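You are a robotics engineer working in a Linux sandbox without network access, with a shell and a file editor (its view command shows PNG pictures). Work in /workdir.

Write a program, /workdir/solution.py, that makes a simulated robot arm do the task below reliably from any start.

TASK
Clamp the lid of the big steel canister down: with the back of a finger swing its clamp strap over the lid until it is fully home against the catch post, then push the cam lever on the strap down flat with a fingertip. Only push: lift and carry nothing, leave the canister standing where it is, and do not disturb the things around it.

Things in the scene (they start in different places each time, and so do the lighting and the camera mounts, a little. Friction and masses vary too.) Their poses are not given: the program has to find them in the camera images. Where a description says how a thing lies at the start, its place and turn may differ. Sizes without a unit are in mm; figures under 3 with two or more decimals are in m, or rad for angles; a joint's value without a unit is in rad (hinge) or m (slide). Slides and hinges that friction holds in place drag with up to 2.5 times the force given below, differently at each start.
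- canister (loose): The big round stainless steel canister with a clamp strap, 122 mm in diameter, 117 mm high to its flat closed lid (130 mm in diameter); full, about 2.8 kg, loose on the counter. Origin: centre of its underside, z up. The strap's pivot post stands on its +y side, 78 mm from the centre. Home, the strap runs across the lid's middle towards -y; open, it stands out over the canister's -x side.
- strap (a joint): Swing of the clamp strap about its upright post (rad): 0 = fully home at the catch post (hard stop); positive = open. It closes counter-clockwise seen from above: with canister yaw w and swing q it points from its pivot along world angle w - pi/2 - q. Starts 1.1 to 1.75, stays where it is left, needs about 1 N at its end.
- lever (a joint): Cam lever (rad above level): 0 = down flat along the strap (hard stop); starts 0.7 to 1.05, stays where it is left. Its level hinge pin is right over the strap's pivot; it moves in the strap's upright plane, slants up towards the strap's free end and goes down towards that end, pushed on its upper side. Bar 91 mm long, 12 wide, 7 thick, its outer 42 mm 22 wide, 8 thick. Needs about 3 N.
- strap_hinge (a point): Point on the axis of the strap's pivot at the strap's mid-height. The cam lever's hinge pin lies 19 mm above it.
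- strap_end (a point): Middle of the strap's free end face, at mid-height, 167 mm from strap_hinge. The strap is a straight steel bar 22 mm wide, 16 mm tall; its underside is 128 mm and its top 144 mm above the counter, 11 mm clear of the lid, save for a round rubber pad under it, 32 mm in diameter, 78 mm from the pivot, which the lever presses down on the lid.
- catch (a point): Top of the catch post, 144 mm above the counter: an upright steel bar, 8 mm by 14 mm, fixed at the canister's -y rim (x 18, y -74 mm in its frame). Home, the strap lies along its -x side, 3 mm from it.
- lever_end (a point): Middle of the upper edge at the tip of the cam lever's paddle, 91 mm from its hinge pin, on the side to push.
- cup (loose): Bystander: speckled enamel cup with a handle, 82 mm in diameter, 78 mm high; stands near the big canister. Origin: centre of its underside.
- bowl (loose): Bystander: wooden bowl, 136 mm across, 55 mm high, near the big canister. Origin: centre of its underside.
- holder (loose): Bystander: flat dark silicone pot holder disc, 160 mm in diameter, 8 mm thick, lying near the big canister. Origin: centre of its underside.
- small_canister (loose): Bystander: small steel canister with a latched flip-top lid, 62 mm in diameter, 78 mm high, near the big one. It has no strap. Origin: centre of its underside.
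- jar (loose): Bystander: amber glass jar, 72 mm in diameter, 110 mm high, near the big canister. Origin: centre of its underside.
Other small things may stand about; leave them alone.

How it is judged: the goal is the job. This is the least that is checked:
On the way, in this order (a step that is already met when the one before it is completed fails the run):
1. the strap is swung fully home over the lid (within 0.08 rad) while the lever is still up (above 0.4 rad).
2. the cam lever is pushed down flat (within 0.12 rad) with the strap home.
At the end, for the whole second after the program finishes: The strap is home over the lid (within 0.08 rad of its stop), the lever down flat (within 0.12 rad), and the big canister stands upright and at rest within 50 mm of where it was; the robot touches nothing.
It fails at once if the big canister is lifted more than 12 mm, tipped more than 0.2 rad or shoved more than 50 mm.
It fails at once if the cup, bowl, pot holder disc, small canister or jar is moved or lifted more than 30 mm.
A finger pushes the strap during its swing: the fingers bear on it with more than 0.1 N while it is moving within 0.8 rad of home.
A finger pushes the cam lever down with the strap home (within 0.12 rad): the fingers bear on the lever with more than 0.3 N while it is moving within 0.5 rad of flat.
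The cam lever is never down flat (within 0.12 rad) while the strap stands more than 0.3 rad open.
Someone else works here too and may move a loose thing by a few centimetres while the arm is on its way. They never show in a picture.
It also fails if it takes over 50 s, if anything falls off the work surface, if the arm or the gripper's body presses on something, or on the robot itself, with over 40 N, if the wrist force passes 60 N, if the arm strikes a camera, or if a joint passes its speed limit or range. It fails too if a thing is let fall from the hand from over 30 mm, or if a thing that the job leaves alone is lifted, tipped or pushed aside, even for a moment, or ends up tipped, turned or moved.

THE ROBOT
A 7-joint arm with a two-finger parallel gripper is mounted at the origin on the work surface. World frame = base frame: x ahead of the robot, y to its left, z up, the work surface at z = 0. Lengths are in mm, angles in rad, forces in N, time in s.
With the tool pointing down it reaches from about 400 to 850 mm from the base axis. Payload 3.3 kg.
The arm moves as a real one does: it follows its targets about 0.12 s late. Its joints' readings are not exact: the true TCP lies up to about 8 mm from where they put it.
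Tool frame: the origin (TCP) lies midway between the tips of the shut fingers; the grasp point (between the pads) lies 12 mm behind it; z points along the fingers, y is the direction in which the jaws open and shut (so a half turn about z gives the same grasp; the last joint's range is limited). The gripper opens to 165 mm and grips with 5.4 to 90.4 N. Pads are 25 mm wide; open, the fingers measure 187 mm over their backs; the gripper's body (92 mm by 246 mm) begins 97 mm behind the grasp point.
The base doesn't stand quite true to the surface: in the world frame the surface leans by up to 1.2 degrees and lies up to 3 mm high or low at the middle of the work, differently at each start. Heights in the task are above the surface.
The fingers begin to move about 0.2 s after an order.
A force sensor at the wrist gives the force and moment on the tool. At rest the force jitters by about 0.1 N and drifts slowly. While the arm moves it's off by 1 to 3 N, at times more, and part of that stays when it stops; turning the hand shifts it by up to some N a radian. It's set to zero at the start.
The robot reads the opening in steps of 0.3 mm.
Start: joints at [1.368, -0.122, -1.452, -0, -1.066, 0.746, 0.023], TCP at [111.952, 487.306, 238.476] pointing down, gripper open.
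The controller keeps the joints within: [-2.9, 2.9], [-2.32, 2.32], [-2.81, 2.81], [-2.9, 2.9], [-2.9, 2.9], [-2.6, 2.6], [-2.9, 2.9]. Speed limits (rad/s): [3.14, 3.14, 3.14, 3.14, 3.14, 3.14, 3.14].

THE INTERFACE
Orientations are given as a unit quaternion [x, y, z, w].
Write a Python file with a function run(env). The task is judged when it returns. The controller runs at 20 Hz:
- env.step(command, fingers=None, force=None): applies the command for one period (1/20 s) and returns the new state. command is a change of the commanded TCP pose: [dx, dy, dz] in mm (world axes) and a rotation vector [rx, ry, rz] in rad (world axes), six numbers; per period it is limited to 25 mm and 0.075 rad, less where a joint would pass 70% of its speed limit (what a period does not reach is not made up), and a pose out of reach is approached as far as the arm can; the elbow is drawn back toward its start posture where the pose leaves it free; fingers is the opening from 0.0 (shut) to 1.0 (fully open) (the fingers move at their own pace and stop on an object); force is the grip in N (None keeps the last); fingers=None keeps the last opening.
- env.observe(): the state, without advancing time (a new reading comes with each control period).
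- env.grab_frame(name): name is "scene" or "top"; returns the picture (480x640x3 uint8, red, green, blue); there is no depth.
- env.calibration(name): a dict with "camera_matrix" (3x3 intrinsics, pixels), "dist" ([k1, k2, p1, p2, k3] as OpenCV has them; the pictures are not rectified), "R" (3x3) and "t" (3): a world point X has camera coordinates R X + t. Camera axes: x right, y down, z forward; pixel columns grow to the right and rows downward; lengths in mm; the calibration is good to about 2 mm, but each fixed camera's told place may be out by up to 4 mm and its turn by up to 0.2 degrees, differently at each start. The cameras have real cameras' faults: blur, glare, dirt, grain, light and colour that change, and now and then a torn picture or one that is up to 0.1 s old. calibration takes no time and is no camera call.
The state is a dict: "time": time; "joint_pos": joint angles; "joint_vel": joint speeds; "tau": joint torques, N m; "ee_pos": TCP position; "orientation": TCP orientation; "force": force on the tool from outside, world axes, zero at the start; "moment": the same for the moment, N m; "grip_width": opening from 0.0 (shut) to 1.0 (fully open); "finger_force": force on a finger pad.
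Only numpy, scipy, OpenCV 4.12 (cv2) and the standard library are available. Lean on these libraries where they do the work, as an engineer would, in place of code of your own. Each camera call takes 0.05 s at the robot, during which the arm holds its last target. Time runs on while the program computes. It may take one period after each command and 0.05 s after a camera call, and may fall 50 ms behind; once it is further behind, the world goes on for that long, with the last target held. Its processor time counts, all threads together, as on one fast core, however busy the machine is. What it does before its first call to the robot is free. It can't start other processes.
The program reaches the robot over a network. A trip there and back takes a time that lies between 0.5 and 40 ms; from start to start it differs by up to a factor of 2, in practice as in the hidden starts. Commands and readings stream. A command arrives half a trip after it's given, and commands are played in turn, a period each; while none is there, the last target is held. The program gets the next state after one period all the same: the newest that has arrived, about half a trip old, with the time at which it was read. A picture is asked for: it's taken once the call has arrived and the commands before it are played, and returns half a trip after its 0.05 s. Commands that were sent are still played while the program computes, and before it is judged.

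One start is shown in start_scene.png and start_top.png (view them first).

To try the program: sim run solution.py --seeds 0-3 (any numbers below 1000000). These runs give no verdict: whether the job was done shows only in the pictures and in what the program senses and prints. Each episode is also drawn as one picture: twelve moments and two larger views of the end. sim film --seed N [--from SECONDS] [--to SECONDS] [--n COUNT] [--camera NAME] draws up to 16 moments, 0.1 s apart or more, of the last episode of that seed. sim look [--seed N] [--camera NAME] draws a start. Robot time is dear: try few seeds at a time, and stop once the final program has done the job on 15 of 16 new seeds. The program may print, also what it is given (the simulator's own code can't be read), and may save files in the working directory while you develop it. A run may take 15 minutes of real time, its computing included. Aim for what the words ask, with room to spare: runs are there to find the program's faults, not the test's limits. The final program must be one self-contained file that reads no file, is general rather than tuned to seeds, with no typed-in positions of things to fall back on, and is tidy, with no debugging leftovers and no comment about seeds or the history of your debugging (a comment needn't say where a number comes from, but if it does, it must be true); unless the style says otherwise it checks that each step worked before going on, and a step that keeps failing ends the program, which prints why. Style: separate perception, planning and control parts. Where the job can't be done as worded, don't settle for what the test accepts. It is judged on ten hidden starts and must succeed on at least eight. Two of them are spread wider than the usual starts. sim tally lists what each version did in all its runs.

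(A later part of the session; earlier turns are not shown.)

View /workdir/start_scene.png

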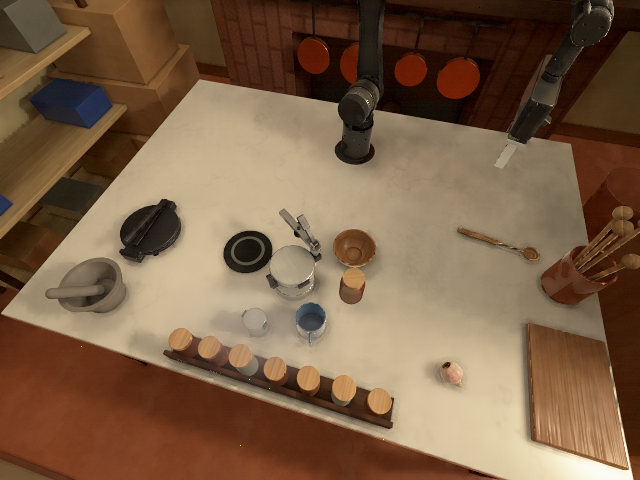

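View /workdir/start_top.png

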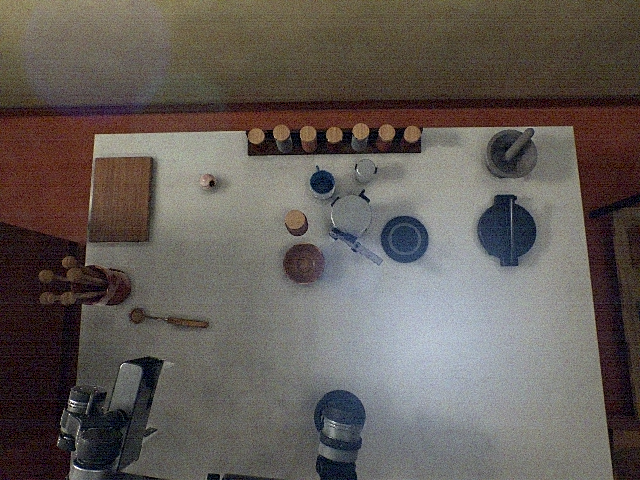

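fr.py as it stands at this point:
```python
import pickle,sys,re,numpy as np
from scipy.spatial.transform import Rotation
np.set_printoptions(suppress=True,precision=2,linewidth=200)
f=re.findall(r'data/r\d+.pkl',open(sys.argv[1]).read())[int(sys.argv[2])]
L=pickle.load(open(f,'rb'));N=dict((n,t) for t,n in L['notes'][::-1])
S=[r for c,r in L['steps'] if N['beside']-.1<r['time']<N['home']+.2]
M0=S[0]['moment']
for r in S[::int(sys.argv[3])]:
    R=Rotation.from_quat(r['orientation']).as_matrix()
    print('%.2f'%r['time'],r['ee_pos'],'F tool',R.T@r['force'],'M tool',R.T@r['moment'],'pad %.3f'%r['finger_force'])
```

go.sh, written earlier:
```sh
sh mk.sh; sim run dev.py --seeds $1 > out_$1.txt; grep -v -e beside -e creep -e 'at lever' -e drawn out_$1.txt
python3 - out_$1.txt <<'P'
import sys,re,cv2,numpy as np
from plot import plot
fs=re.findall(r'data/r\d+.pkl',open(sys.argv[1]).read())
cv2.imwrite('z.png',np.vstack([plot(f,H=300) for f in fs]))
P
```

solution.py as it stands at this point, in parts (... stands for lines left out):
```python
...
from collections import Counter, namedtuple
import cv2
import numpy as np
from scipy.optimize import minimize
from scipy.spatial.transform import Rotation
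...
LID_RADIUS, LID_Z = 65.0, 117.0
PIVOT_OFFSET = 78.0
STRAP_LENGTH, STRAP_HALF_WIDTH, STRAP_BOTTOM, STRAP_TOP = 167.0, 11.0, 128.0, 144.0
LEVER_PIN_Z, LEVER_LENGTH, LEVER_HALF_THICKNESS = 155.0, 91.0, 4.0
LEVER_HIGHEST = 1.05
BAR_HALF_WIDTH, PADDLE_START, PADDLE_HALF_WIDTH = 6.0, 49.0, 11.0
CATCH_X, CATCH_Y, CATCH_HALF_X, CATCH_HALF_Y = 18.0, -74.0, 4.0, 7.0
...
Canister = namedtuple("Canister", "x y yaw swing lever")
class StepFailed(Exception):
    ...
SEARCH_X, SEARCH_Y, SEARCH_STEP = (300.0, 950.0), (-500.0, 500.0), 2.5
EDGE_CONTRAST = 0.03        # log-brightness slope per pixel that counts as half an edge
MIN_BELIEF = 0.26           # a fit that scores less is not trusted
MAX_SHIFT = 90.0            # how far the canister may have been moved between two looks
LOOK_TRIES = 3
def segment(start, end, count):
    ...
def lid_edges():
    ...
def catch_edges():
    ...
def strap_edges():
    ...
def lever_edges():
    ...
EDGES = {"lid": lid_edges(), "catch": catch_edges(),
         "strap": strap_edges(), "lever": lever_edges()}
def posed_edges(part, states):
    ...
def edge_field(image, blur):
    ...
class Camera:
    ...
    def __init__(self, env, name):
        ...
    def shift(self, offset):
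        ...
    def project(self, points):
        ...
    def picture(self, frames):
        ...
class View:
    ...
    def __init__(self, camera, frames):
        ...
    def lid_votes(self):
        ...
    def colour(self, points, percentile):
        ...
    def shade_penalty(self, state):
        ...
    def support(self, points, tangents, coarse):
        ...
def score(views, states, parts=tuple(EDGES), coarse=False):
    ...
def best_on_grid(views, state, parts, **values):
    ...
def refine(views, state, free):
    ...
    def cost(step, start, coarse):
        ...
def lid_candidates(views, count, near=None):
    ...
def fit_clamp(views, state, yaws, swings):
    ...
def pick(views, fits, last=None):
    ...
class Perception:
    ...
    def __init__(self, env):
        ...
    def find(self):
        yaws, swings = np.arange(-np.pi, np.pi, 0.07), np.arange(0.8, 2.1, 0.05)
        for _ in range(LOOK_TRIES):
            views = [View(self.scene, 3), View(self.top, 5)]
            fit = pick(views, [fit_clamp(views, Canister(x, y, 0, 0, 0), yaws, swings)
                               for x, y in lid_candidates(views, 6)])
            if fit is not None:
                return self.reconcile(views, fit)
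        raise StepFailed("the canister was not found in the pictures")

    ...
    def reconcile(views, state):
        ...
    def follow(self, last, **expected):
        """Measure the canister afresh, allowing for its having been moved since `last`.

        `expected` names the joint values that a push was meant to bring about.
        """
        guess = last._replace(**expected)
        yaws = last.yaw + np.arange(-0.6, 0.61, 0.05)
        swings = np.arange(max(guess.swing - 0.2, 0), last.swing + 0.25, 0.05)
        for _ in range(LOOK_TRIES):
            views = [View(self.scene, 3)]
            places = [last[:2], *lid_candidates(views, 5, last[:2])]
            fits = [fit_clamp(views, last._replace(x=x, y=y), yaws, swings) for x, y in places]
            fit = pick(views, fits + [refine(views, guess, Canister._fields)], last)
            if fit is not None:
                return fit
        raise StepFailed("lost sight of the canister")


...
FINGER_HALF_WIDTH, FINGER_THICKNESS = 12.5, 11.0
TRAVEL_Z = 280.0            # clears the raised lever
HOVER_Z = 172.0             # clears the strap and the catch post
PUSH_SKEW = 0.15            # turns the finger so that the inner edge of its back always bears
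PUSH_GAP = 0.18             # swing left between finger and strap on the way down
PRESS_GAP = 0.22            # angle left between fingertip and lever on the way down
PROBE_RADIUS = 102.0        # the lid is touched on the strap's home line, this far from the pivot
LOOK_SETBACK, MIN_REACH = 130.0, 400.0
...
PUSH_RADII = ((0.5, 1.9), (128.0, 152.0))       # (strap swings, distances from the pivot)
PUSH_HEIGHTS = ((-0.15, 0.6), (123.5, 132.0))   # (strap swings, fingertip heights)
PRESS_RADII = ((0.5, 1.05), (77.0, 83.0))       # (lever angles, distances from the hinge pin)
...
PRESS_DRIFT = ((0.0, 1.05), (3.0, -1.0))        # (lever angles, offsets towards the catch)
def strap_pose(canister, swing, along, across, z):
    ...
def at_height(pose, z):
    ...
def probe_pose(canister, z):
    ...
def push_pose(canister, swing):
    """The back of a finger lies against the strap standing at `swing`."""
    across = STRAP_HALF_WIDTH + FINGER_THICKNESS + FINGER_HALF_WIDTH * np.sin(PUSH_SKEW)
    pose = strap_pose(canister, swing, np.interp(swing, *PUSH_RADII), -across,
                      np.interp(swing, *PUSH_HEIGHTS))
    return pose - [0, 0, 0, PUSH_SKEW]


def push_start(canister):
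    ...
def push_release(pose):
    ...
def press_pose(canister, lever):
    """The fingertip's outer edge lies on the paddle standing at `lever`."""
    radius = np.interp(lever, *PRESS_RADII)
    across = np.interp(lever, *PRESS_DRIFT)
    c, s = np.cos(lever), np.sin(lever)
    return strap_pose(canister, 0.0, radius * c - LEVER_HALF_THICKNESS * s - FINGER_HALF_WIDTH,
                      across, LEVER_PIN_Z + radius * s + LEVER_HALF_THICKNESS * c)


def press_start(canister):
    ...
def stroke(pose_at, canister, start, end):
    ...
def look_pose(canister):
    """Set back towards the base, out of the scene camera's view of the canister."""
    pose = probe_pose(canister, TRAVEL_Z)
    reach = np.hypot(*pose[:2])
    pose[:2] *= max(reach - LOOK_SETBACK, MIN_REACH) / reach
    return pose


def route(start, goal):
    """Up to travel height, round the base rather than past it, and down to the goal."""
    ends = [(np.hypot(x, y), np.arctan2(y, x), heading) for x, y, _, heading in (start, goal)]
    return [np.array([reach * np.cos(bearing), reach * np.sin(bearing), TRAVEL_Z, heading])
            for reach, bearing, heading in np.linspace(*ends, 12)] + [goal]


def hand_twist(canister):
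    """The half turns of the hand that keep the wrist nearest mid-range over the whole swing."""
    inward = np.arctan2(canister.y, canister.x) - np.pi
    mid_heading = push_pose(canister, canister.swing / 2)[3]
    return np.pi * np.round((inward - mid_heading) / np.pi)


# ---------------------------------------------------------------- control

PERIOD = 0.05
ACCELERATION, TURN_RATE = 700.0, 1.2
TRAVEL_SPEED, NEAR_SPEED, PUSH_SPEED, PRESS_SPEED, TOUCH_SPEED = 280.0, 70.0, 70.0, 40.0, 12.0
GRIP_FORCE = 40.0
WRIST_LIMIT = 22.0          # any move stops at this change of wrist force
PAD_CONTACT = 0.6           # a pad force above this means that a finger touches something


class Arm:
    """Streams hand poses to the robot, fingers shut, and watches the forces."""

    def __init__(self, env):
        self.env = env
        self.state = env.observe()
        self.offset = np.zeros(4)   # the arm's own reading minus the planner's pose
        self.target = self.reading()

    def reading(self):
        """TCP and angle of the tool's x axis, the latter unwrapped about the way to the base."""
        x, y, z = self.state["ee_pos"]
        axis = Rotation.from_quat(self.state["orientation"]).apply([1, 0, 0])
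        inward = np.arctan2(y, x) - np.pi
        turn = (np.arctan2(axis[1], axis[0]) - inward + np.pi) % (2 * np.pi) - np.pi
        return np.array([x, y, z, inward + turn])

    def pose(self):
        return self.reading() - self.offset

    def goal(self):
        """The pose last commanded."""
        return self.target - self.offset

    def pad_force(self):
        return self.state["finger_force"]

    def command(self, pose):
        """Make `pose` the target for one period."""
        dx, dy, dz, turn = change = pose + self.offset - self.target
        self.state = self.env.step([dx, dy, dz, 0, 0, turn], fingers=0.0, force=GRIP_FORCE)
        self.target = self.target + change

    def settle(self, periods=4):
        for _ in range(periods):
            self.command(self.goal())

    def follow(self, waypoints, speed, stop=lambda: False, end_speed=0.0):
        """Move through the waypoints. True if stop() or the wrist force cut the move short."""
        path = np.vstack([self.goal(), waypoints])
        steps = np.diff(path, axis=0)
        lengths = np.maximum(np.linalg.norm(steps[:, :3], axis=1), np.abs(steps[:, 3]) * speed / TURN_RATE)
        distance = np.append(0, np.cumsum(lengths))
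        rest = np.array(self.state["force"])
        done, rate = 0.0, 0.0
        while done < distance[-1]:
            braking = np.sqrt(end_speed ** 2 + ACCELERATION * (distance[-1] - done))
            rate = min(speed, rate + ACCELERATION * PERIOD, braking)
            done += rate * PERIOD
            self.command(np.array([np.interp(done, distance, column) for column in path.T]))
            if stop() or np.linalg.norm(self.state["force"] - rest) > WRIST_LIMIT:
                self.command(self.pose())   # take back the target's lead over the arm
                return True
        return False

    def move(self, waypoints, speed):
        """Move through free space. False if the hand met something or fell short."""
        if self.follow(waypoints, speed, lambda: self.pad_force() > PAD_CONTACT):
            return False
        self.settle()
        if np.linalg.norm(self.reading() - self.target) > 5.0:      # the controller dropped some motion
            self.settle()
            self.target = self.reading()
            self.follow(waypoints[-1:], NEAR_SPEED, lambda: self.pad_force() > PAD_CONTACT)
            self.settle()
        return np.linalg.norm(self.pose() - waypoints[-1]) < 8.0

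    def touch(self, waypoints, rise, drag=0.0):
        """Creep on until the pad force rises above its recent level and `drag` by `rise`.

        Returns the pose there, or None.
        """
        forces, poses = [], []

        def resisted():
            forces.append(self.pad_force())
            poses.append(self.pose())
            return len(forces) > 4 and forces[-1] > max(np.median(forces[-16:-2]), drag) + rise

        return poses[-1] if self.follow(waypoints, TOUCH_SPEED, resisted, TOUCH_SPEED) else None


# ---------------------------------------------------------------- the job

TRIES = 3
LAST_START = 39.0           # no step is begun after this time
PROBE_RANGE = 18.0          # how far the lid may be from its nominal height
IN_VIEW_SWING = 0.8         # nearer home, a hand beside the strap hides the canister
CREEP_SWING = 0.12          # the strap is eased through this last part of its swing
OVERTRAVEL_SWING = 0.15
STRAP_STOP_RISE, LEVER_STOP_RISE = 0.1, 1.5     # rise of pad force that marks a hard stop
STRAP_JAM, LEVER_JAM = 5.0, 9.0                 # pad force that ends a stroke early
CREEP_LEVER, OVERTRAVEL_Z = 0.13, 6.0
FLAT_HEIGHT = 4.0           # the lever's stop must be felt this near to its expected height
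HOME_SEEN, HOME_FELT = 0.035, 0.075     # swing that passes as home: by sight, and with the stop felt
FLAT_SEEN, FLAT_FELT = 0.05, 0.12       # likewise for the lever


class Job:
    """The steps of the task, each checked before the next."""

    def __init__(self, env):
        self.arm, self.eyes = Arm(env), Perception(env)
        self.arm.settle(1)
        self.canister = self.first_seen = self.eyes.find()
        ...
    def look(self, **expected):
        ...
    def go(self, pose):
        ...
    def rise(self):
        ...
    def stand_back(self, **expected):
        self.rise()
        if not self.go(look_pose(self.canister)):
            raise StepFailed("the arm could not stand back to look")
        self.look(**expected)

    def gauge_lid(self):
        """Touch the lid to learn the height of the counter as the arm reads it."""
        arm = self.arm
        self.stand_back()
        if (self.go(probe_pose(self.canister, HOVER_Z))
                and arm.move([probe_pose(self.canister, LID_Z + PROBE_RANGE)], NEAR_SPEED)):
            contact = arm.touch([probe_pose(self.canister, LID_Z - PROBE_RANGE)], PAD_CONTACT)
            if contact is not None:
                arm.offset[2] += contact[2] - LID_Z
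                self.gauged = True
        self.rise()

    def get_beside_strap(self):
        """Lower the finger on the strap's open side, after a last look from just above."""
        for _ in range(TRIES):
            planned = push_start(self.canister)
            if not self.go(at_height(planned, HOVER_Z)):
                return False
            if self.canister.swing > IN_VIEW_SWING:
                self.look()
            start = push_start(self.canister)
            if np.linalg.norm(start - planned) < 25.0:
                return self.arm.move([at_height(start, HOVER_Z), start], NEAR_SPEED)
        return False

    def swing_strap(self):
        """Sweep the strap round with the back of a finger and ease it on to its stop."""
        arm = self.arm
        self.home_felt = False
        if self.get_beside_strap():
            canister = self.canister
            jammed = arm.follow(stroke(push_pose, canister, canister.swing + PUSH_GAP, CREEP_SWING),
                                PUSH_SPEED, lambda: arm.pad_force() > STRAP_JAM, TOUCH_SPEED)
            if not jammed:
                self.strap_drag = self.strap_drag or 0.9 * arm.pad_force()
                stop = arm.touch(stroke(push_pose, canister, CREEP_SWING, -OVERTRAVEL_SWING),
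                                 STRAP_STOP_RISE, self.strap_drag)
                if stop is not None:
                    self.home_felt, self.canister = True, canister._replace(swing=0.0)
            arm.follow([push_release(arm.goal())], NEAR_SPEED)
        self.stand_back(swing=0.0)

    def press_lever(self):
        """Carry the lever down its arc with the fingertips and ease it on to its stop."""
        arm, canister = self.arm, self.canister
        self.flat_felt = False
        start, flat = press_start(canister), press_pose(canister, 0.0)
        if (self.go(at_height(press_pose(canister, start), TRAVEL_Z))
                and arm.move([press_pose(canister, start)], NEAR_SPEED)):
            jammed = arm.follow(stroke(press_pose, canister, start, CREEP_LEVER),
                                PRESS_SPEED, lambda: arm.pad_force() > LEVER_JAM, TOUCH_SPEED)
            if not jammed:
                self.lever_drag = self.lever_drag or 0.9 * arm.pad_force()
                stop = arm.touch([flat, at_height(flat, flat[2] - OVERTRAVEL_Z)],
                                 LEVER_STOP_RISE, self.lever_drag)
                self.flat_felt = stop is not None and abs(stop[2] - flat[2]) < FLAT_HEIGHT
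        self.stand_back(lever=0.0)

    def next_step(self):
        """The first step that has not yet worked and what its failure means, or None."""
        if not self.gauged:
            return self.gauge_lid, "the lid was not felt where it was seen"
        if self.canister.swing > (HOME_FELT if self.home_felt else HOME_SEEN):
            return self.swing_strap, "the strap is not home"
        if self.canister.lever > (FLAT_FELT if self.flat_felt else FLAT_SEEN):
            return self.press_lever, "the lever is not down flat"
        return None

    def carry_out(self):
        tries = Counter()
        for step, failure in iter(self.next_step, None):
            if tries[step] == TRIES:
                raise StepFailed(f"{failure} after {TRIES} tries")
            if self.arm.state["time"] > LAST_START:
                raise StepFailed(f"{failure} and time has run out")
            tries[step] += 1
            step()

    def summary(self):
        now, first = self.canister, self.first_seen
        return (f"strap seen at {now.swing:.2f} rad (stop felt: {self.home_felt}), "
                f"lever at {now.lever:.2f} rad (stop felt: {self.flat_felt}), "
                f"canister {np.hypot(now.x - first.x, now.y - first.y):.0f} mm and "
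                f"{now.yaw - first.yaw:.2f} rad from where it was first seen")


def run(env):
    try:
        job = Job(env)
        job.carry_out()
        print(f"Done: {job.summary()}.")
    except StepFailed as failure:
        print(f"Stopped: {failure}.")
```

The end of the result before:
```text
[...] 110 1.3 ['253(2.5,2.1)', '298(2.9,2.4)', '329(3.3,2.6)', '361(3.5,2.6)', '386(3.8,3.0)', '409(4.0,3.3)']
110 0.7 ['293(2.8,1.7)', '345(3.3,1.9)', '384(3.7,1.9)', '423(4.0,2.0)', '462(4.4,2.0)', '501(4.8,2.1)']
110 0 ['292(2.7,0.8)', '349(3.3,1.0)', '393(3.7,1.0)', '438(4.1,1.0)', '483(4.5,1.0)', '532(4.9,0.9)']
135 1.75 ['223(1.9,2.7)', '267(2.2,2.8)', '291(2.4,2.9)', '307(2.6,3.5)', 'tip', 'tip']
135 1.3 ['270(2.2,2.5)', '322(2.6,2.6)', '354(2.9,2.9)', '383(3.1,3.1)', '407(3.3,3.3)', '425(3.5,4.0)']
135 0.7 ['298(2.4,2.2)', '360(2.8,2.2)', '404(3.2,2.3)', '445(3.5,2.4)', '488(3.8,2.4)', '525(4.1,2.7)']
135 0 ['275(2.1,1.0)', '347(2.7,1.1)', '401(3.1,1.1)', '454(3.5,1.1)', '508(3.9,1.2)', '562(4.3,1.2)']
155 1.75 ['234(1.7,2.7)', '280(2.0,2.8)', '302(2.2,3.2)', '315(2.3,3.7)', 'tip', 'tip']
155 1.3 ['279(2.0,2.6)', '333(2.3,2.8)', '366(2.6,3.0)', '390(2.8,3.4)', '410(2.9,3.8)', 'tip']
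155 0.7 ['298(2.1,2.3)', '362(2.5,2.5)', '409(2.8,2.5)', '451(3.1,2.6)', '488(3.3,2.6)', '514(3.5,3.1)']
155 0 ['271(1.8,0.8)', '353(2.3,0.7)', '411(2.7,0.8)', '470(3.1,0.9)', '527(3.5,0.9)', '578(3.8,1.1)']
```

```bash
cd /workdir; cp solution.py v1.py; python3 - <<'E'
s=open('p_perc.py').read()
s=s.replace('''            if fit is not None:
                return fit
        raise StepFailed("lost''','''            if fit is not None:
                return fit
            yaws, swings = last.yaw + np.arange(-1.5, 1.51, 0.05), np.arange(0, 2.1, 0.05)
        raise StepFailed("lost''')
open('p_perc.py','w').write(s)
E
cat > p_plan.py <<'E'
# ---------------------------------------------------------------- planning
# A hand pose is (x, y, z, heading, lean). The fingers are shut; z is the height of their tips
# above the counter. Heading is the world angle of the pads' width and runs along the strap,
# so that the back of a finger faces the strap's side. Lean tips that back towards the counter.

FINGER_HALF_WIDTH, FINGER_THICKNESS = 12.5, 11.0
TRAVEL_Z = 280.0            # clears the raised lever
HOVER_Z = 172.0             # clears the strap and the catch post
PROBE_RADIUS = 102.0        # the lid is touched on the strap's home line, this far from the pivot
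LOOK_SETBACK, MIN_REACH = 130.0, 400.0

# A stiff strap pushed level would drag the canister over the counter. So the finger leans on the
# strap's upper edge and its load adds to the canister's grip. It comes upright near home, where
# the push twists the canister least and the stop has to be felt.
PUSH_RADIUS = 126.0
PUSH_SKEW = 0.15            # turns the finger so that the inner side of its back always bears
PUSH_GAP = 0.17             # swing left between finger and strap on the way down
PUSH_LEAN = ((0.2, 0.8), (0.0, 0.61))                   # (strap swings, leans)
# Depth is how far the fingertip reaches past the strap's upper edge. Its limits keep the tip
# above the lid and every bystander, and leave it room to go on sinking right up to the stop.
START_DEPTH, MIN_DEPTH = 8.0, 5.0
MAX_DEPTH = ((-0.15, 0.5, 1.9), (21.0, 16.0, 13.0))     # (strap swings, depths)

# On the lever the fingertip creeps towards the hinge, so that friction turns its push downwards,
# and drifts towards the catch, which keeps the strap on its stop.
PRESS_GAP = 0.22            # angle left between fingertip and lever on the way down
PRESS_RADII = ((0.5, 1.05), (77.0, 83.0))               # (lever angles, distances from the pin)
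PRESS_DRIFT = ((0.0, 1.05), (3.0, -1.0))                # (lever angles, offsets to the catch)


def hand_axes(pose):
    """Rotation whose x runs along the pads' width, y out of the pushing back and z up the fingers."""
    return Rotation.from_euler("ZX", [pose[3], -pose[4]])


def strap_pose(canister, swing, along, across, z):
    """Upright hand pose over a point of the strap's frame; `across` is positive to the catch."""
    heading = canister.yaw - np.pi / 2 - swing
    c, s = np.cos(heading), np.sin(heading)
    return np.array([canister.x - PIVOT_OFFSET * np.sin(canister.yaw) + along * c - across * s,
                     canister.y + PIVOT_OFFSET * np.cos(canister.yaw) + along * s + across * c,
                     z, heading, 0.0])


def at_height(pose, z):
    return np.array([*pose[:2], z, *pose[3:]])


def shifted(pose, offset):
    """The pose moved by an offset given in the hand's axes."""
    return np.append(pose[:3] + hand_axes(pose).apply(offset), pose[3:])


def probe_pose(canister, z):
    return strap_pose(canister, 0.0, PROBE_RADIUS, 0.0, z)


def push_pose(canister, swing, depth):
    """The back of a finger lies against the strap standing at `swing`."""
    edge = strap_pose(canister, swing, PUSH_RADIUS, -STRAP_HALF_WIDTH, STRAP_TOP)
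    edge[3:] += -PUSH_SKEW, np.interp(swing, *PUSH_LEAN)
    return shifted(edge, [FINGER_HALF_WIDTH, -FINGER_THICKNESS, -depth])


def push_start(canister):
    return push_pose(canister, canister.swing + PUSH_GAP, START_DEPTH)


def press_pose(canister, lever):
    """The fingertip's outer edge lies on the paddle standing at `lever`."""
    radius = np.interp(lever, *PRESS_RADII)
    across = np.interp(lever, *PRESS_DRIFT)
    c, s = np.cos(lever), np.sin(lever)
    return strap_pose(canister, 0.0, radius * c - LEVER_HALF_THICKNESS * s - FINGER_HALF_WIDTH,
                      across, LEVER_PIN_Z + radius * s + LEVER_HALF_THICKNESS * c)


def press_path(canister, end):
    """Starts clear of any raised lever, since a single camera judges the lever's angle poorly."""
    start = max(canister.lever, LEVER_HIGHEST) + PRESS_GAP
    return [press_pose(canister, lever) for lever in np.linspace(start, end, 30)]


def look_pose(canister):
    """Set back towards the base, out of the scene camera's view of the canister."""
    pose = probe_pose(canister, TRAVEL_Z)
    reach = np.hypot(*pose[:2])
    pose[:2] *= max(reach - LOOK_SETBACK, MIN_REACH) / reach
    return pose


def route(start, goal):
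    """Up to travel height, round the base rather than past it, and down to the goal."""
    ends = [(np.hypot(x, y), np.arctan2(y, x), heading, lean) for x, y, _, heading, lean in (start, goal)]
    return [np.array([reach * np.cos(bearing), reach * np.sin(bearing), TRAVEL_Z, heading, lean])
            for reach, bearing, heading, lean in np.linspace(*ends, 12)] + [goal]


def hand_twist(canister):
    """The half turns of the hand that keep the wrist nearest mid-range over the whole swing."""
    inward = np.arctan2(canister.y, canister.x) - np.pi
    mid_heading = push_pose(canister, canister.swing / 2, START_DEPTH)[3]
    return np.pi * np.round((inward - mid_heading) / np.pi)


E
cat > p_ctl.py <<'E'
# ---------------------------------------------------------------- control
# Contact is sensed by the pad force, which is far quieter than the wrist's. With the fingers
# shut it reads about half the force on them.

PERIOD = 0.05
ACCELERATION, TURN_RATE = 700.0, 1.2
TRAVEL_SPEED, NEAR_SPEED, PUSH_SPEED, PRESS_SPEED = 280.0, 70.0, 50.0, 40.0
MEET_SPEED, TOUCH_SPEED = 22.0, 12.0
GRIP_FORCE = 40.0
WRIST_LIMIT = 22.0          # any move stops at this change of wrist force
PAD_TOUCH, PAD_CONTACT = 0.15, 0.6      # pad force of the lightest touch and of a firm one
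SINK_GAIN, SINK_RATE = 2.5, 6.0         # mm/s per N of pad force lacking, and its limit in mm/s


class Arm:
    """Streams hand poses to the robot, fingers shut, and watches the forces."""

    def __init__(self, env, twist):
        self.env, self.twist = env, twist
        self.state = env.observe()
        self.counter_z = 0.0    # the counter's height as the arm reads it
        self.sent = self.reading()
        self.goal = self.pose()

    def reading(self):
        return np.array(self.state["ee_pos"]), Rotation.from_quat(self.state["orientation"])

    def pose(self):
        """The measured hand pose; the tool's angle is unwrapped about the way to the base."""
        (x, y, z), rotation = self.reading()
        width, _, fingers = rotation.as_matrix().T
        inward = np.arctan2(y, x) - np.pi
        turn = (np.arctan2(width[1], width[0]) - inward + np.pi) % (2 * np.pi) - np.pi
        heading = inward + turn - self.twist
        lean = np.arcsin(fingers @ [np.sin(heading), -np.cos(heading), 0])
        return np.array([x, y, z - self.counter_z, heading, lean])

    def pad_force(self):
        return self.state["finger_force"]

    def raise_counter(self, height):
        self.counter_z += height
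        self.goal = at_height(self.goal, self.goal[2] - height)

    def command(self, pose):
        """Make `pose` the target for one period."""
        position = pose[:3] + [0, 0, self.counter_z]
        rotation = hand_axes(pose) * Rotation.from_euler("ZX", [self.twist, np.pi])
        change = np.append(position - self.sent[0], (rotation * self.sent[1].inv()).as_rotvec())
        self.state = self.env.step(change, fingers=0.0, force=GRIP_FORCE)
        self.sent, self.goal = (position, rotation), pose

    def settle(self, periods=4):
        for _ in range(periods):
            self.command(self.goal)

    def track(self, pose_at, length, speed, stop, end_speed):
        """Command pose_at(0) to pose_at(length). True if stop() or the wrist force cut it short."""
        rest = np.array(self.state["force"])
        done, rate = 0.0, 0.0
        while done < length:
            braking = np.sqrt(end_speed ** 2 + ACCELERATION * (length - done))
            rate = min(speed, rate + ACCELERATION * PERIOD, braking)
            done = min(done + rate * PERIOD, length)
            self.command(pose_at(done))
            if stop() or np.linalg.norm(self.state["force"] - rest) > WRIST_LIMIT:
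                self.command(self.pose())   # take back the target's lead over the arm
                return True
        return False

    def follow(self, waypoints, speed, stop=lambda: False, end_speed=0.0):
        """Track straight lines through the waypoints."""
        path = np.vstack([self.goal, waypoints])
        steps = np.diff(path, axis=0)
        lengths = np.maximum(np.linalg.norm(steps[:, :3], axis=1),
                             np.linalg.norm(steps[:, 3:], axis=1) * speed / TURN_RATE)
        distance = np.append(0, np.cumsum(lengths))
        return self.track(lambda done: np.array([np.interp(done, distance, column) for column in path.T]),
                          distance[-1], speed, stop, end_speed)

    def pad_above(self, limit):
        return lambda: self.pad_force() > limit

    def pad_rise(self, rise, drag=0.0):
        """A stop test: the pad force has risen by `rise` above its recent level and `drag`."""
        forces = []

        def risen():
            forces.append(self.pad_force())
            return len(forces) > 4 and forces[-1] > max(np.median(forces[-16:-2]), drag) + rise

        return risen

    def arrived(self):
        error = self.pose() - self.goal
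        return np.linalg.norm(error[:3]) < 6.0 and np.linalg.norm(error[3:]) < 0.04

    def move(self, waypoints, speed):
        """Move through free space. False if the hand met something or fell short."""
        for _ in range(2):
            if self.follow(waypoints, speed, self.pad_above(PAD_CONTACT)):
                return False
            self.settle()
            if self.arrived():
                return True
            self.settle()   # the controller drops motion that is too fast for a joint: make it up
            self.sent, self.goal = self.reading(), self.pose()
            waypoints, speed = waypoints[-1:], NEAR_SPEED
        return False


class StrapPush:
    """Carries the finger round the pivot while it slides along itself to keep a set load."""

    def __init__(self, arm, canister, load):
        self.arm, self.canister, self.load = arm, canister, load
        self.swing, self.depth = canister.swing + PUSH_GAP, START_DEPTH

    def pose_at(self, swing):
        force = self.arm.pad_force()
        if force > PAD_TOUCH:
            self.depth += PERIOD * np.clip(SINK_GAIN * (self.load - force), -SINK_RATE, SINK_RATE)
        self.depth = np.clip(self.depth, MIN_DEPTH, np.interp(swing, *MAX_DEPTH))
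        self.swing = swing
        return push_pose(self.canister, swing, self.depth)

    def advance(self, end, speed, stop):
        """Push on to the swing `end`. True if it was cut short."""
        start = self.swing
        return self.arm.track(lambda done: self.pose_at(start - done / PUSH_RADIUS),
                              (start - end) * PUSH_RADIUS, speed, stop, TOUCH_SPEED)

    def take_hold(self):
        """Creep up to the strap and build the load before swinging it."""
        while self.arm.pad_force() < PAD_TOUCH:
            if self.swing < self.canister.swing - PUSH_GAP:
                return False
            self.arm.command(self.pose_at(self.swing - MEET_SPEED * PERIOD / PUSH_RADIUS))
        for _ in range(6):
            self.arm.command(self.pose_at(self.swing))
        return True


# ---------------------------------------------------------------- the job

TRIES = 3
LAST_START = 39.0           # no step is begun after this time
PROBE_RANGE = 18.0          # how far the lid may be from its nominal height
IN_VIEW_SWING = 0.8         # nearer home, a hand beside the strap hides the canister
PUSH_LOADS = (3.3, 4.5)     # pad force kept on the strap: at first, and once the canister has slid
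TRIAL_SWING = 0.25          # after this much swing the canister is checked for sliding
SLIDE_SEEN, TWIST_SEEN, SLIDE_LIMIT = 8.0, 0.12, 25.0
CREEP_SWING, OVERTRAVEL_SWING = 0.12, 0.15      # the strap's stop is felt for over this range
CREEP_LEVER, OVERTRAVEL_Z = 0.13, 6.0           # and the lever's over this
STRAP_STOP_RISE, LEVER_STOP_RISE = 0.1, 1.5     # rise of pad force that marks a hard stop
PAD_JAM = 9.0               # pad force that ends a stroke early
FLAT_HEIGHT = 4.0           # the lever's stop must be felt this near to its expected height
HOME_SEEN, HOME_FELT = 0.035, 0.075     # swing that passes as home: by sight, and with the stop felt
FLAT_SEEN, FLAT_FELT = 0.05, 0.12       # likewise for the lever


def displacement(before, after):
    return np.hypot(after.x - before.x, after.y - before.y)


class Job:
    """The steps of the task, each checked before the next."""

    def __init__(self, env):
        env.step(np.zeros(6), fingers=0.0, force=GRIP_FORCE)
        self.eyes = Perception(env)
        self.canister = self.first_seen = self.eyes.find()
        note('find', self.canister)
        self.arm = Arm(env, hand_twist(self.canister))
        self.gauged = self.home_felt = self.flat_felt = False
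        self.strap_drag = self.lever_drag = 0.0     # pad force needed to keep each joint moving
        self.slid = 0.0                             # how far pushing has been seen to slide the canister

    def look(self, **expected):
        self.canister = self.eyes.follow(self.canister, **expected)
        note('look', self.canister)

    def go(self, pose):
        return self.arm.move(route(self.arm.goal, pose), TRAVEL_SPEED)

    def rise(self):
        self.arm.follow([at_height(self.arm.goal, TRAVEL_Z)], TRAVEL_SPEED, end_speed=NEAR_SPEED)

    def stand_back(self, **expected):
        self.rise()
        if not self.go(look_pose(self.canister)):
            raise StepFailed("the arm could not stand back to look")
        self.look(**expected)

    def gauge_lid(self):
        """Touch the lid to learn the height of the counter as the arm reads it."""
        arm = self.arm
        self.stand_back()
        hover, above, below = (probe_pose(self.canister, z)
                               for z in (HOVER_Z, LID_Z + PROBE_RANGE, LID_Z - PROBE_RANGE))
        self.gauged = (self.go(hover) and arm.move([above], NEAR_SPEED)
                       and arm.follow([below], TOUCH_SPEED, arm.pad_above(PAD_CONTACT)))
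        note('lid', arm.goal)
        if self.gauged:
            arm.raise_counter(arm.goal[2] - LID_Z)
        self.rise()

    def get_beside_strap(self):
        """Lower the finger on the strap's open side, after a last look from just above."""
        for _ in range(TRIES):
            planned = push_start(self.canister)
            if not self.go(at_height(planned, HOVER_Z)):
                return False
            if self.canister.swing > IN_VIEW_SWING:
                self.look()
            start = push_start(self.canister)
            if np.linalg.norm(start[:2] - planned[:2]) < 25.0:
                return self.arm.move([at_height(start, HOVER_Z), start], NEAR_SPEED)
        return False

    def strap_yields(self, push):
        """Push a little way and check that the strap moved and not the whole canister."""
        before = self.canister
        if not push.take_hold():
            return False
        note('hold', push.swing - before.swing, push.depth)
        if push.advance(push.swing - TRIAL_SWING, PUSH_SPEED, self.arm.pad_above(PAD_JAM)):
            return False
        self.look(swing=push.swing)
        slide = displacement(before, self.canister)
        if slide < SLIDE_SEEN and abs(self.canister.yaw - before.yaw) < TWIST_SEEN:
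            return True
        self.slid += slide
        return False

    def swing_strap(self):
        """Sweep the strap round with the back of a finger and ease it on to its stop."""
        arm = self.arm
        self.home_felt = False
        if self.get_beside_strap():
            note('beside')
            push = StrapPush(arm, self.canister, PUSH_LOADS[int(self.slid > 0)])
            if ((self.canister.swing < IN_VIEW_SWING or self.strap_yields(push))
                    and not push.advance(CREEP_SWING, PUSH_SPEED, arm.pad_above(PAD_JAM))):
                note('creep', push.depth)
                self.home_felt = push.advance(-OVERTRAVEL_SWING, TOUCH_SPEED,
                                              arm.pad_rise(STRAP_STOP_RISE, self.strap_drag))
                note('home', self.home_felt, push.swing)
            arm.follow([shifted(arm.goal, [0, -8.0, 0])], NEAR_SPEED)
        if self.home_felt:
            self.canister = self.canister._replace(swing=0.0)
        self.stand_back(swing=0.0)
        if self.slid > SLIDE_LIMIT:
            raise StepFailed("the canister slides before the strap gives")

    def press_lever(self):
        """Carry the lever down its arc with the fingertips and ease it on to its stop."""
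        arm = self.arm
        self.flat_felt = False
        path, flat = press_path(self.canister, CREEP_LEVER), press_pose(self.canister, 0.0)
        if (self.go(at_height(path[0], TRAVEL_Z)) and arm.move(path[:1], NEAR_SPEED)
                and not arm.follow(path, PRESS_SPEED, arm.pad_above(PAD_JAM), TOUCH_SPEED)):
            note('creep')
            stopped = arm.follow([flat, at_height(flat, flat[2] - OVERTRAVEL_Z)], TOUCH_SPEED,
                                 arm.pad_rise(LEVER_STOP_RISE, self.lever_drag))
            self.flat_felt = stopped and abs(arm.goal[2] - flat[2]) < FLAT_HEIGHT
            note('flat', stopped, arm.goal[2] - flat[2])
        self.stand_back(lever=0.0)

    def next_step(self):
        """The first step that has not yet worked and what its failure means, or None."""
        if not self.gauged:
            return self.gauge_lid, "the lid was not felt where it was seen"
        if self.canister.swing > (HOME_FELT if self.home_felt else HOME_SEEN):
            return self.swing_strap, "the strap is not home"
        if self.canister.lever > (FLAT_FELT if self.flat_felt else FLAT_SEEN):
            return self.press_lever, "the lever is not down flat"
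        return None

    def carry_out(self):
        tries = Counter()
        for step, failure in iter(self.next_step, None):
            if tries[step] == TRIES:
                raise StepFailed(f"{failure} after {TRIES} tries")
            if self.arm.state["time"] > LAST_START:
                raise StepFailed(f"{failure} and time has run out")
            tries[step] += 1
            step()

    def summary(self):
        now, first = self.canister, self.first_seen
        return (f"strap seen at {now.swing:.2f} rad (stop felt: {self.home_felt}), "
                f"lever at {now.lever:.2f} rad (stop felt: {self.flat_felt}), "
                f"canister {displacement(first, now):.0f} mm and "
                f"{now.yaw - first.yaw:.2f} rad from where it was first seen")


def run(env):
    try:
        job = Job(env)
        job.carry_out()
        print(f"Done: {job.summary()}.")
    except StepFailed as failure:
        print(f"Stopped: {failure}.")
E
sed -i "s/grep -v -e beside -e creep -e 'at lever' -e drawn/grep -v -e beside -e drawn -e printed/; s/H=300/H=380/" go.sh; sh go.sh 102,2; python3 fr.py out_102,2.txt 0 3
```

View /workdir/z.png

```text
seed 102: ran (43.33 s, 1.83 s of it while the program computed)
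  peaks (forces smoothed over 0.04 s; joint_speed as a share of its limit): {'wrist_N': 12.16, 'joint_speed': 0.41}
    0.87 find [601.09 -24.29  -0.32   1.72   0.8 ]
    4.81 look [602.55 -23.58  -0.27   1.74   0.87]
    8.81 lid [596.85 -47.16 118.95  -1.85  -0.  ]
    12.99 look [600.77 -24.2   -0.26   1.78   0.9 ]
    14.94 hold 0.004126984126984645 9.800000000000004
    16.12 look [606.59 -33.08  -0.19   1.67   0.8 ]
    19.82 look [606.41 -33.39  -0.18   1.69   0.84]
    22.98 look [606.51 -33.59  -0.19   1.68   0.84]
    25.03 hold -0.013333333333332753 9.800000000000004
    26.11 look [607.85 -34.61  -0.13   1.4    0.23]
    29.46 creep 18.923076923076923
    31.61 home True -0.08000000000000024
    34.16 look [609.76 -34.99  -0.1    0.02   0.73]
    38.66 creep
    39.76 flat True 0.2746938371499823
    42.03 look [610.14 -35.67  -0.11   0.02  -0.01]
    Done: strap seen at 0.02 rad (stop felt: True), lever at -0.01 rad (stop felt: True), canister 15 mm and 0.21 rad from where it was first seen.
    data/r1799217226143393517.pkl
seed 2: ran (31.76 s, 1.13 s of it while the program computed)
  peaks (forces smoothed over 0.04 s; joint_speed as a share of its limit): {'wrist_N': 8.93, 'joint_speed': 0.41}
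    0.85 find [598.39  27.08  -0.41   1.53   0.97]
    4.62 look [597.84  27.78  -0.4    1.54   1.03]
    8.43 lid [588.47   5.39 120.76  -1.97  -0.  ]
    12.33 look [597.84  27.78  -0.4    1.54   1.03]
    14.33 hold -0.004603174603174054 9.800000000000004
    15.36 look [598.75  33.29  -0.4    1.09   0.05]
    18.36 creep 18.923076923076923
    19.91 home True -0.022857142857142743
    22.38 look [599.4   28.98  -0.42   0.02   0.92]
    26.93 creep
    28.07 flat True 0.4081299965183405
    30.40 look [599.31  28.78  -0.41   0.02   0.02]
    Done: strap seen at 0.02 rad (stop felt: True), lever at 0.02 rad (stop felt: True), canister 2 mm and 0.01 rad from where it was first seen.
    data/r1799217213331464874.pkl
2 run
13.64 [527.07 152.93 147.12] F tool [0.48 0.07 0.32] M tool [ 0.92  0.01 -0.01] pad 0.000
13.79 [527.71 153.14 147.33] F tool [0.65 0.35 0.31] M tool [ 0.83  0.03 -0.02] pad 0.000
13.94 [525.04 150.92 145.49] F tool [-0.2   0.32  0.34] M tool [ 0.92  0.   -0.01] pad 0.000
14.09 [522.12 148.21 145.48] F tool [-0.6   0.64  0.59] M tool [ 0.89  0.   -0.01] pad 0.000
14.24 [519.94 145.36 146.33] F tool [-0.05  0.69 -0.1 ] M tool [ 0.88 -0.01 -0.01] pad 0.000
14.39 [517.6  142.58 146.72] F tool [-0.23 -0.14  0.64] M tool [ 0.89 -0.01 -0.02] pad 0.000
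14.54 [515.25 139.83 146.87] F tool [0.2  0.16 1.  ] M tool [ 0.9  -0.01 -0.02] pad 0.000
14.69 [512.99 137.39 147.09] F tool [0.71 1.46 1.29] M tool [ 0.67  0.1  -0.02] pad 0.435
14.84 [512.13 136.73 146.78] F tool [ 0.87  1.77 -0.59] M tool [ 0.59  0.22 -0.01] pad 0.731
14.99 [512.16 136.83 146.4 ] F tool [ 0.62  1.96 -1.87] M tool [0.45 0.18 0.  ] pad 1.065
15.14 [510.12 135.12 146.13] F tool [ 3.33  4.07 -1.06] M tool [ 0.06  0.55 -0.  ] pad 1.893
15.29 [505.28 129.82 145.79] F tool [ 4.03  5.1  -2.7 ] M tool [-0.12  0.76  0.01] pad 2.362
15.44 [500.85 123.16 145.48] F tool [ 4.43  5.21 -3.59] M tool [-0.16  0.78  0.01] pad 2.432
15.59 [496.77 116.1  145.17] F tool [ 2.68  5.83 -3.46] M tool [-0.17  0.8   0.  ] pad 2.472
16.22 [494.38 110.59 145.03] F tool [ 3.01  3.13 -2.07] M tool [0.16 0.65 0.  ] pad 1.815
16.37 [497.93 112.09 146.92] F tool [0.04 1.32 0.26] M tool [ 0.81  0.01 -0.01] pad 0.000
16.52 [498.99 113.02 152.1 ] F tool [-0.06 -0.58  1.12] M tool [ 0.96 -0.06 -0.01] pad 0.000
16.67 [497.7  114.09 171.61] F tool [-1.29 -0.54  0.9 ] M tool [ 0.97 -0.01 -0.02] pad 0.000
16.82 [496.74 114.96 205.61] F tool [-1.77 -0.94  0.68] M tool [ 0.89 -0.02 -0.  ] pad 0.000
16.97 [497.12 114.4  239.01] F tool [-0.4  -0.39  0.66] M tool [ 0.87 -0.01 -0.01] pad 0.000
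17.12 [497.11 114.44 264.57] F tool [-0.14 -0.21  0.3 ] M tool [ 0.87 -0.01 -0.01] pad 0.000
17.27 [497.29 114.46 281.52] F tool [-0.06  0.84 -0.51] M tool [ 0.81  0.02 -0.01] pad 0.000
17.42 [497.03 110.83 284.22] F tool [ 0.6  -0.12  0.82] M tool [ 0.88  0.03 -0.01] pad 0.000
17.57 [496.93 100.81 283.79] F tool [ 2.34 -0.05  1.03] M tool [ 0.83  0.03 -0.01] pad 0.000
17.72 [498.43  85.45 283.46] F tool [0.05 0.26 0.94] M tool [ 0.8  -0.14 -0.01] pad 0.000
17.87 [498.16  67.96 283.1 ] F tool [-0.37  1.02  0.88] M tool [ 0.69 -0.03 -0.  ] pad 0.000
18.02 [496.74  52.22 282.85] F tool [-1.2  -0.6   0.31] M tool [ 0.62 -0.01 -0.  ] pad 0.000
18.17 [494.75  37.02 282.72] F tool [-1.46  0.68  0.21] M tool [ 0.56 -0.    0.  ] pad 0.000
18.32 [492.21  23.43 282.74] F tool [ 0.43  2.01 -0.91] M tool [ 0.33 -0.05  0.  ] pad 0.000
18.47 [489.59   7.9  282.81] F tool [-0.46 -2.62 -1.94] M tool [0.39 0.01 0.01] pad 0.000
18.62 [486.75  -5.75 283.58] F tool [ 1.46  0.41 -0.79] M tool [0.27 0.01 0.01] pad 0.000
18.77 [483.18 -19.18 283.92] F tool [ 0.22  0.31 -1.03] M tool [ 0.18  0.02 -0.02] pad 0.000
18.92 [480.07 -29.83 284.18] F tool [-0.08  0.59  0.99] M tool [ 0.12  0.07 -0.01] pad 0.000
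19.07 [477.7  -36.74 284.34] F tool [-0.31 -0.33  0.9 ] M tool [ 0.05  0.04 -0.01] pad 0.000
19.22 [476.2  -41.34 284.43] F tool [ 0.45 -0.84  0.43] M tool [ 0.01  0.04 -0.01] pad 0.000
19.37 [474.97 -43.53 283.93] F tool [0.16 0.03 0.22] M tool [ 0.02  0.03 -0.01] pad 0.000
19.93 [473.71 -44.74 283.24] F tool [-0.27 -0.18  0.04] M tool [ 0.04  0.03 -0.  ] pad 0.000
20.07 [472.17 -43.12 282.67] F tool [ 0.61 -0.86 -0.09] M tool [ 0.01  0.07 -0.01] pad 0.000
20.23 [476.1  -35.27 282.63] F tool [-0.75 -2.56 -0.5 ] M tool [ 0.22 -0.04 -0.  ] pad 0.000
20.38 [480.74 -22.02 282.43] F tool [1.13 0.55 0.68] M tool [ 0.16 -0.01 -0.  ] pad 0.000
20.52 [485.8   -7.47 282.19] F tool [ 0.68 -0.87  0.21] M tool [ 0.24 -0.01  0.03] pad 0.000
20.68 [490.32   6.95 282.03] F tool [-0.29 -0.44  0.38] M tool [ 0.33 -0.01  0.01] pad 0.000
20.82 [494.5   20.71 282.29] F tool [0.77 0.51 0.53] M tool [ 0.37 -0.06 -0.  ] pad 0.000
20.98 [498.57  34.63 282.39] F tool [-0.2  -0.04  0.26] M tool [ 0.51 -0.02  0.01] pad 0.000
21.12 [501.72  49.62 281.88] F tool [-1.49  1.34 -1.57] M tool [ 0.57 -0.03 -0.  ] pad 0.000
21.27 [504.36  64.75 281.72] F tool [ 0.54 -1.42 -0.27] M tool [ 0.62 -0.03 -0.  ] pad 0.000
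21.43 [506.63  79.51 281.66] F tool [1.22 0.68 0.64] M tool [ 0.68 -0.02 -0.  ] pad 0.000
21.57 [508.22  94.09 281.58] F tool [-0.82  1.33 -0.99] M tool [ 0.75 -0.1  -0.01] pad 0.000
21.73 [508.28 110.09 281.36] F tool [-0.53  0.11  1.64] M tool [ 0.83 -0.03 -0.  ] pad 0.000
21.88 [508.39 125.37 274.6 ] F tool [ 4.01  4.11 -1.52] M tool [0.5  0.32 0.01] pad 0.000
22.02 [508.65 126.25 240.73] F tool [ 0.84 -0.96  1.53] M tool [ 0.91 -0.01 -0.01] pad 0.000
22.18 [508.43 126.04 211.15] F tool [ 1.19 -0.38  0.42] M tool [ 0.92 -0.01 -0.01] pad 0.000
22.32 [509.85 126.64 190.92] F tool [-0.68  0.25  0.47] M tool [ 0.92 -0.02 -0.01] pad 0.000
22.48 [510.84 127.47 178.56] F tool [ 0.28 -0.23 -0.06] M tool [ 0.93 -0.02 -0.02] pad 0.000
22.62 [511.48 127.96 175.52] F tool [-0.06  0.45  0.25] M tool [ 0.9  -0.01 -0.01] pad 0.000
23.08 [511.92 128.42 175.1 ] F tool [ 0.24  0.66 -0.08] M tool [ 0.87  0.   -0.  ] pad 0.000
23.23 [512.03 128.6  168.02] F tool [ 0.54  0.35 -0.04] M tool [ 0.89  0.   -0.01] pad 0.000
23.38 [511.71 128.4  157.21] F tool [-0.56  0.2  -0.73] M tool [ 0.89 -0.01 -0.02] pad 0.000
23.53 [511.5  128.09 148.27] F tool [-0.29 -0.23  0.04] M tool [ 0.95  0.   -0.01] pad 0.000
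23.68 [511.95 127.88 146.91] F tool [0.1  0.2  0.25] M tool [ 0.9  -0.02 -0.01] pad 0.000
23.83 [511.56 126.88 145.97] F tool [ 0.6  -0.74  0.46] M tool [ 0.92  0.03 -0.01] pad 0.000
23.98 [509.13 123.97 145.36] F tool [-0.2  -0.67  0.01] M tool [ 0.9  -0.01 -0.02] pad 0.000
24.13 [507.24 120.98 146.2 ] F tool [-0.09 -0.44  0.35] M tool [ 0.91 -0.01 -0.01] pad 0.000
24.28 [505.28 117.99 146.67] F tool [0.21 0.6  0.18] M tool [ 0.9  -0.01 -0.01] pad 0.000
24.43 [503.34 114.97 146.86] F tool [-0.54  0.64  0.62] M tool [ 0.9  -0.   -0.01] pad 0.000
24.58 [501.46 111.89 146.93] F tool [-0.06 -0.21 -0.06] M tool [ 0.9  -0.01 -0.02] pad 0.000
24.73 [499.69 108.78 146.97] F tool [-0.42  0.2   0.65] M tool [ 0.78 -0.   -0.02] pad 0.370
24.88 [498.3  107.3  146.86] F tool [0.92 1.2  0.26] M tool [ 0.56  0.2  -0.02] pad 0.802
25.03 [498.32 107.38 146.57] F tool [ 1.17  2.   -1.26] M tool [ 0.44  0.23 -0.01] pad 1.063
25.18 [497.79 106.81 146.34] F tool [2.35 4.43 0.1 ] M tool [0.02 0.43 0.  ] pad 1.829
25.33 [494.21 101.73 145.94] F tool [ 3.93  4.77 -2.27] M tool [-0.24  0.76 -0.01] pad 2.641
25.48 [491.22  95.35 145.7 ] F tool [ 4.12  4.78 -2.34] M tool [-0.27  0.79 -0.  ] pad 2.690
25.63 [488.34  88.19 145.37] F tool [ 3.94  5.81 -3.41] M tool [-0.41  0.87  0.01] pad 3.022
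26.16 [485.62  80.3  145.02] F tool [ 4.12  6.41 -4.67] M tool [-0.54  0.9   0.01] pad 3.314
26.31 [484.52  76.56 144.91] F tool [ 3.76  7.22 -5.24] M tool [-0.56  0.93  0.  ] pad 3.327
26.46 [482.69  69.07 144.61] F tool [ 4.31  7.23 -6.11] M tool [-0.68  1.06  0.01] pad 3.649
26.61 [481.2   61.02 144.33] F tool [ 4.51  6.25 -7.29] M tool [-0.7   1.13  0.01] pad 3.713
26.76 [480.17  52.7  144.09] F tool [ 4.82  6.85 -5.44] M tool [-0.67  1.2   0.02] pad 3.645
26.91 [480.39  44.08 143.89] F tool [ 3.52  6.18 -6.55] M tool [-0.6   1.    0.01] pad 3.470
27.06 [480.51  34.97 143.68] F tool [ 5.01  6.65 -4.2 ] M tool [-0.58  1.04  0.01] pad 3.446
27.21 [481.23  26.26 143.49] F tool [ 3.69  6.19 -4.64] M tool [-0.55  1.02  0.01] pad 3.358
27.36 [482.41  17.85 143.31] F tool [ 4.02  6.27 -5.16] M tool [-0.52  1.01  0.01] pad 3.288
27.51 [484.     9.61 143.15] F tool [ 5.08  6.03 -4.06] M tool [-0.47  0.99  0.01] pad 3.193
27.66 [485.85   1.58 143.  ] F tool [ 4.2   6.16 -2.95] M tool [-0.41  0.95  0.02] pad 3.053
27.81 [488.38  -7.16 142.51] F tool [ 3.32  6.97 -6.01] M tool [-0.79  0.54 -0.01] pad 3.885
27.96 [491.31 -15.07 141.61] F tool [  0.87   8.69 -10.37] M tool [-1.09  0.54 -0.02] pad 4.457
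28.11 [495.51 -21.7  138.75] F tool [ 1.09  5.93 -4.  ] M tool [-0.38  0.41 -0.02] pad 2.677
28.26 [500.07 -29.61 137.21] F tool [ 3.24  4.85 -3.14] M tool [-0.3   0.51 -0.  ] pad 2.283
28.41 [505.78 -38.13 136.52] F tool [ 2.88  2.72 -0.39] M tool [-0.1   0.77  0.02] pad 1.685
28.56 [511.63 -45.3  135.36] F tool [ 3.98  3.06 -2.26] M tool [-0.2   0.61  0.02] pad 1.660
28.71 [518.89 -52.07 133.76] F tool [ 2.71  3.39 -2.09] M tool [-0.24  0.55  0.  ] pad 1.573
28.86 [525.77 -57.68 132.42] F tool [ 2.97  2.55 -0.02] M tool [-0.28  0.6   0.01] pad 1.433
29.01 [533.   -63.23 131.32] F tool [ 1.25  1.29 -1.95] M tool [-0.37  0.51 -0.  ] pad 1.469
29.16 [540.72 -69.07 130.29] F tool [ 1.65  1.51 -3.76] M tool [-0.45  0.33 -0.  ] pad 1.382
29.31 [547.72 -73.9  129.54] F tool [ 1.36  4.13 -2.03] M tool [-0.61  0.35 -0.02] pad 1.334
29.46 [554.12 -77.46 128.4 ] F tool [ 1.81  3.57 -1.52] M tool [-0.54  0.29 -0.02] pad 1.316
29.61 [558.   -79.49 128.09] F tool [ 0.89  2.57 -1.58] M tool [-0.51  0.24 -0.02] pad 1.265
29.76 [560.11 -80.68 128.1 ] F tool [ 0.08  2.38 -0.95] M tool [-0.52  0.03 -0.02] pad 1.229
29.91 [562.23 -81.84 128.08] F tool [-1.06  2.06 -1.55] M tool [-0.53 -0.18 -0.02] pad 1.190
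30.06 [564.03 -82.89 127.98] F tool [-1.57  2.1  -1.8 ] M tool [-0.53 -0.25 -0.03] pad 1.174
30.21 [565.64 -83.88 127.79] F tool [-1.03  2.42 -0.76] M tool [-0.54 -0.27 -0.03] pad 1.172
30.36 [567.38 -84.8  127.68] F tool [-1.68  2.59 -1.48] M tool [-0.53 -0.27 -0.03] pad 1.172
30.51 [569.18 -85.65 127.62] F tool [-0.69  2.64 -1.54] M tool [-0.52 -0.23 -0.03] pad 1.181
30.66 [571.   -86.46 127.57] F tool [-0.5   2.57 -2.47] M tool [-0.51 -0.18 -0.03] pad 1.195
30.81 [572.84 -87.23 127.49] F tool [-0.66  2.34 -2.12] M tool [-0.51 -0.09 -0.02] pad 1.211
30.96 [574.67 -87.97 127.37] F tool [-0.08  2.87 -2.5 ] M tool [-0.52 -0.03 -0.02] pad 1.231
31.11 [576.52 -88.68 127.23] F tool [ 0.13  2.64 -2.21] M tool [-0.51  0.02 -0.03] pad 1.240
31.26 [578.39 -89.37 127.1 ] F tool [ 0.67  2.17 -2.9 ] M tool [-0.5   0.07 -0.02] pad 1.251
31.41 [580.25 -90.   126.96] F tool [ 0.86  2.15 -2.16] M tool [-0.5   0.13 -0.02] pad 1.259
31.56 [581.96 -90.57 126.84] F tool [ 0.12  3.24 -2.89] M tool [-0.61  0.16 -0.02] pad 1.481
31.71 [582.99 -90.88 127.04] F tool [-0.04  1.48  0.82] M tool [-0.29 -0.   -0.01] pad 0.694
```

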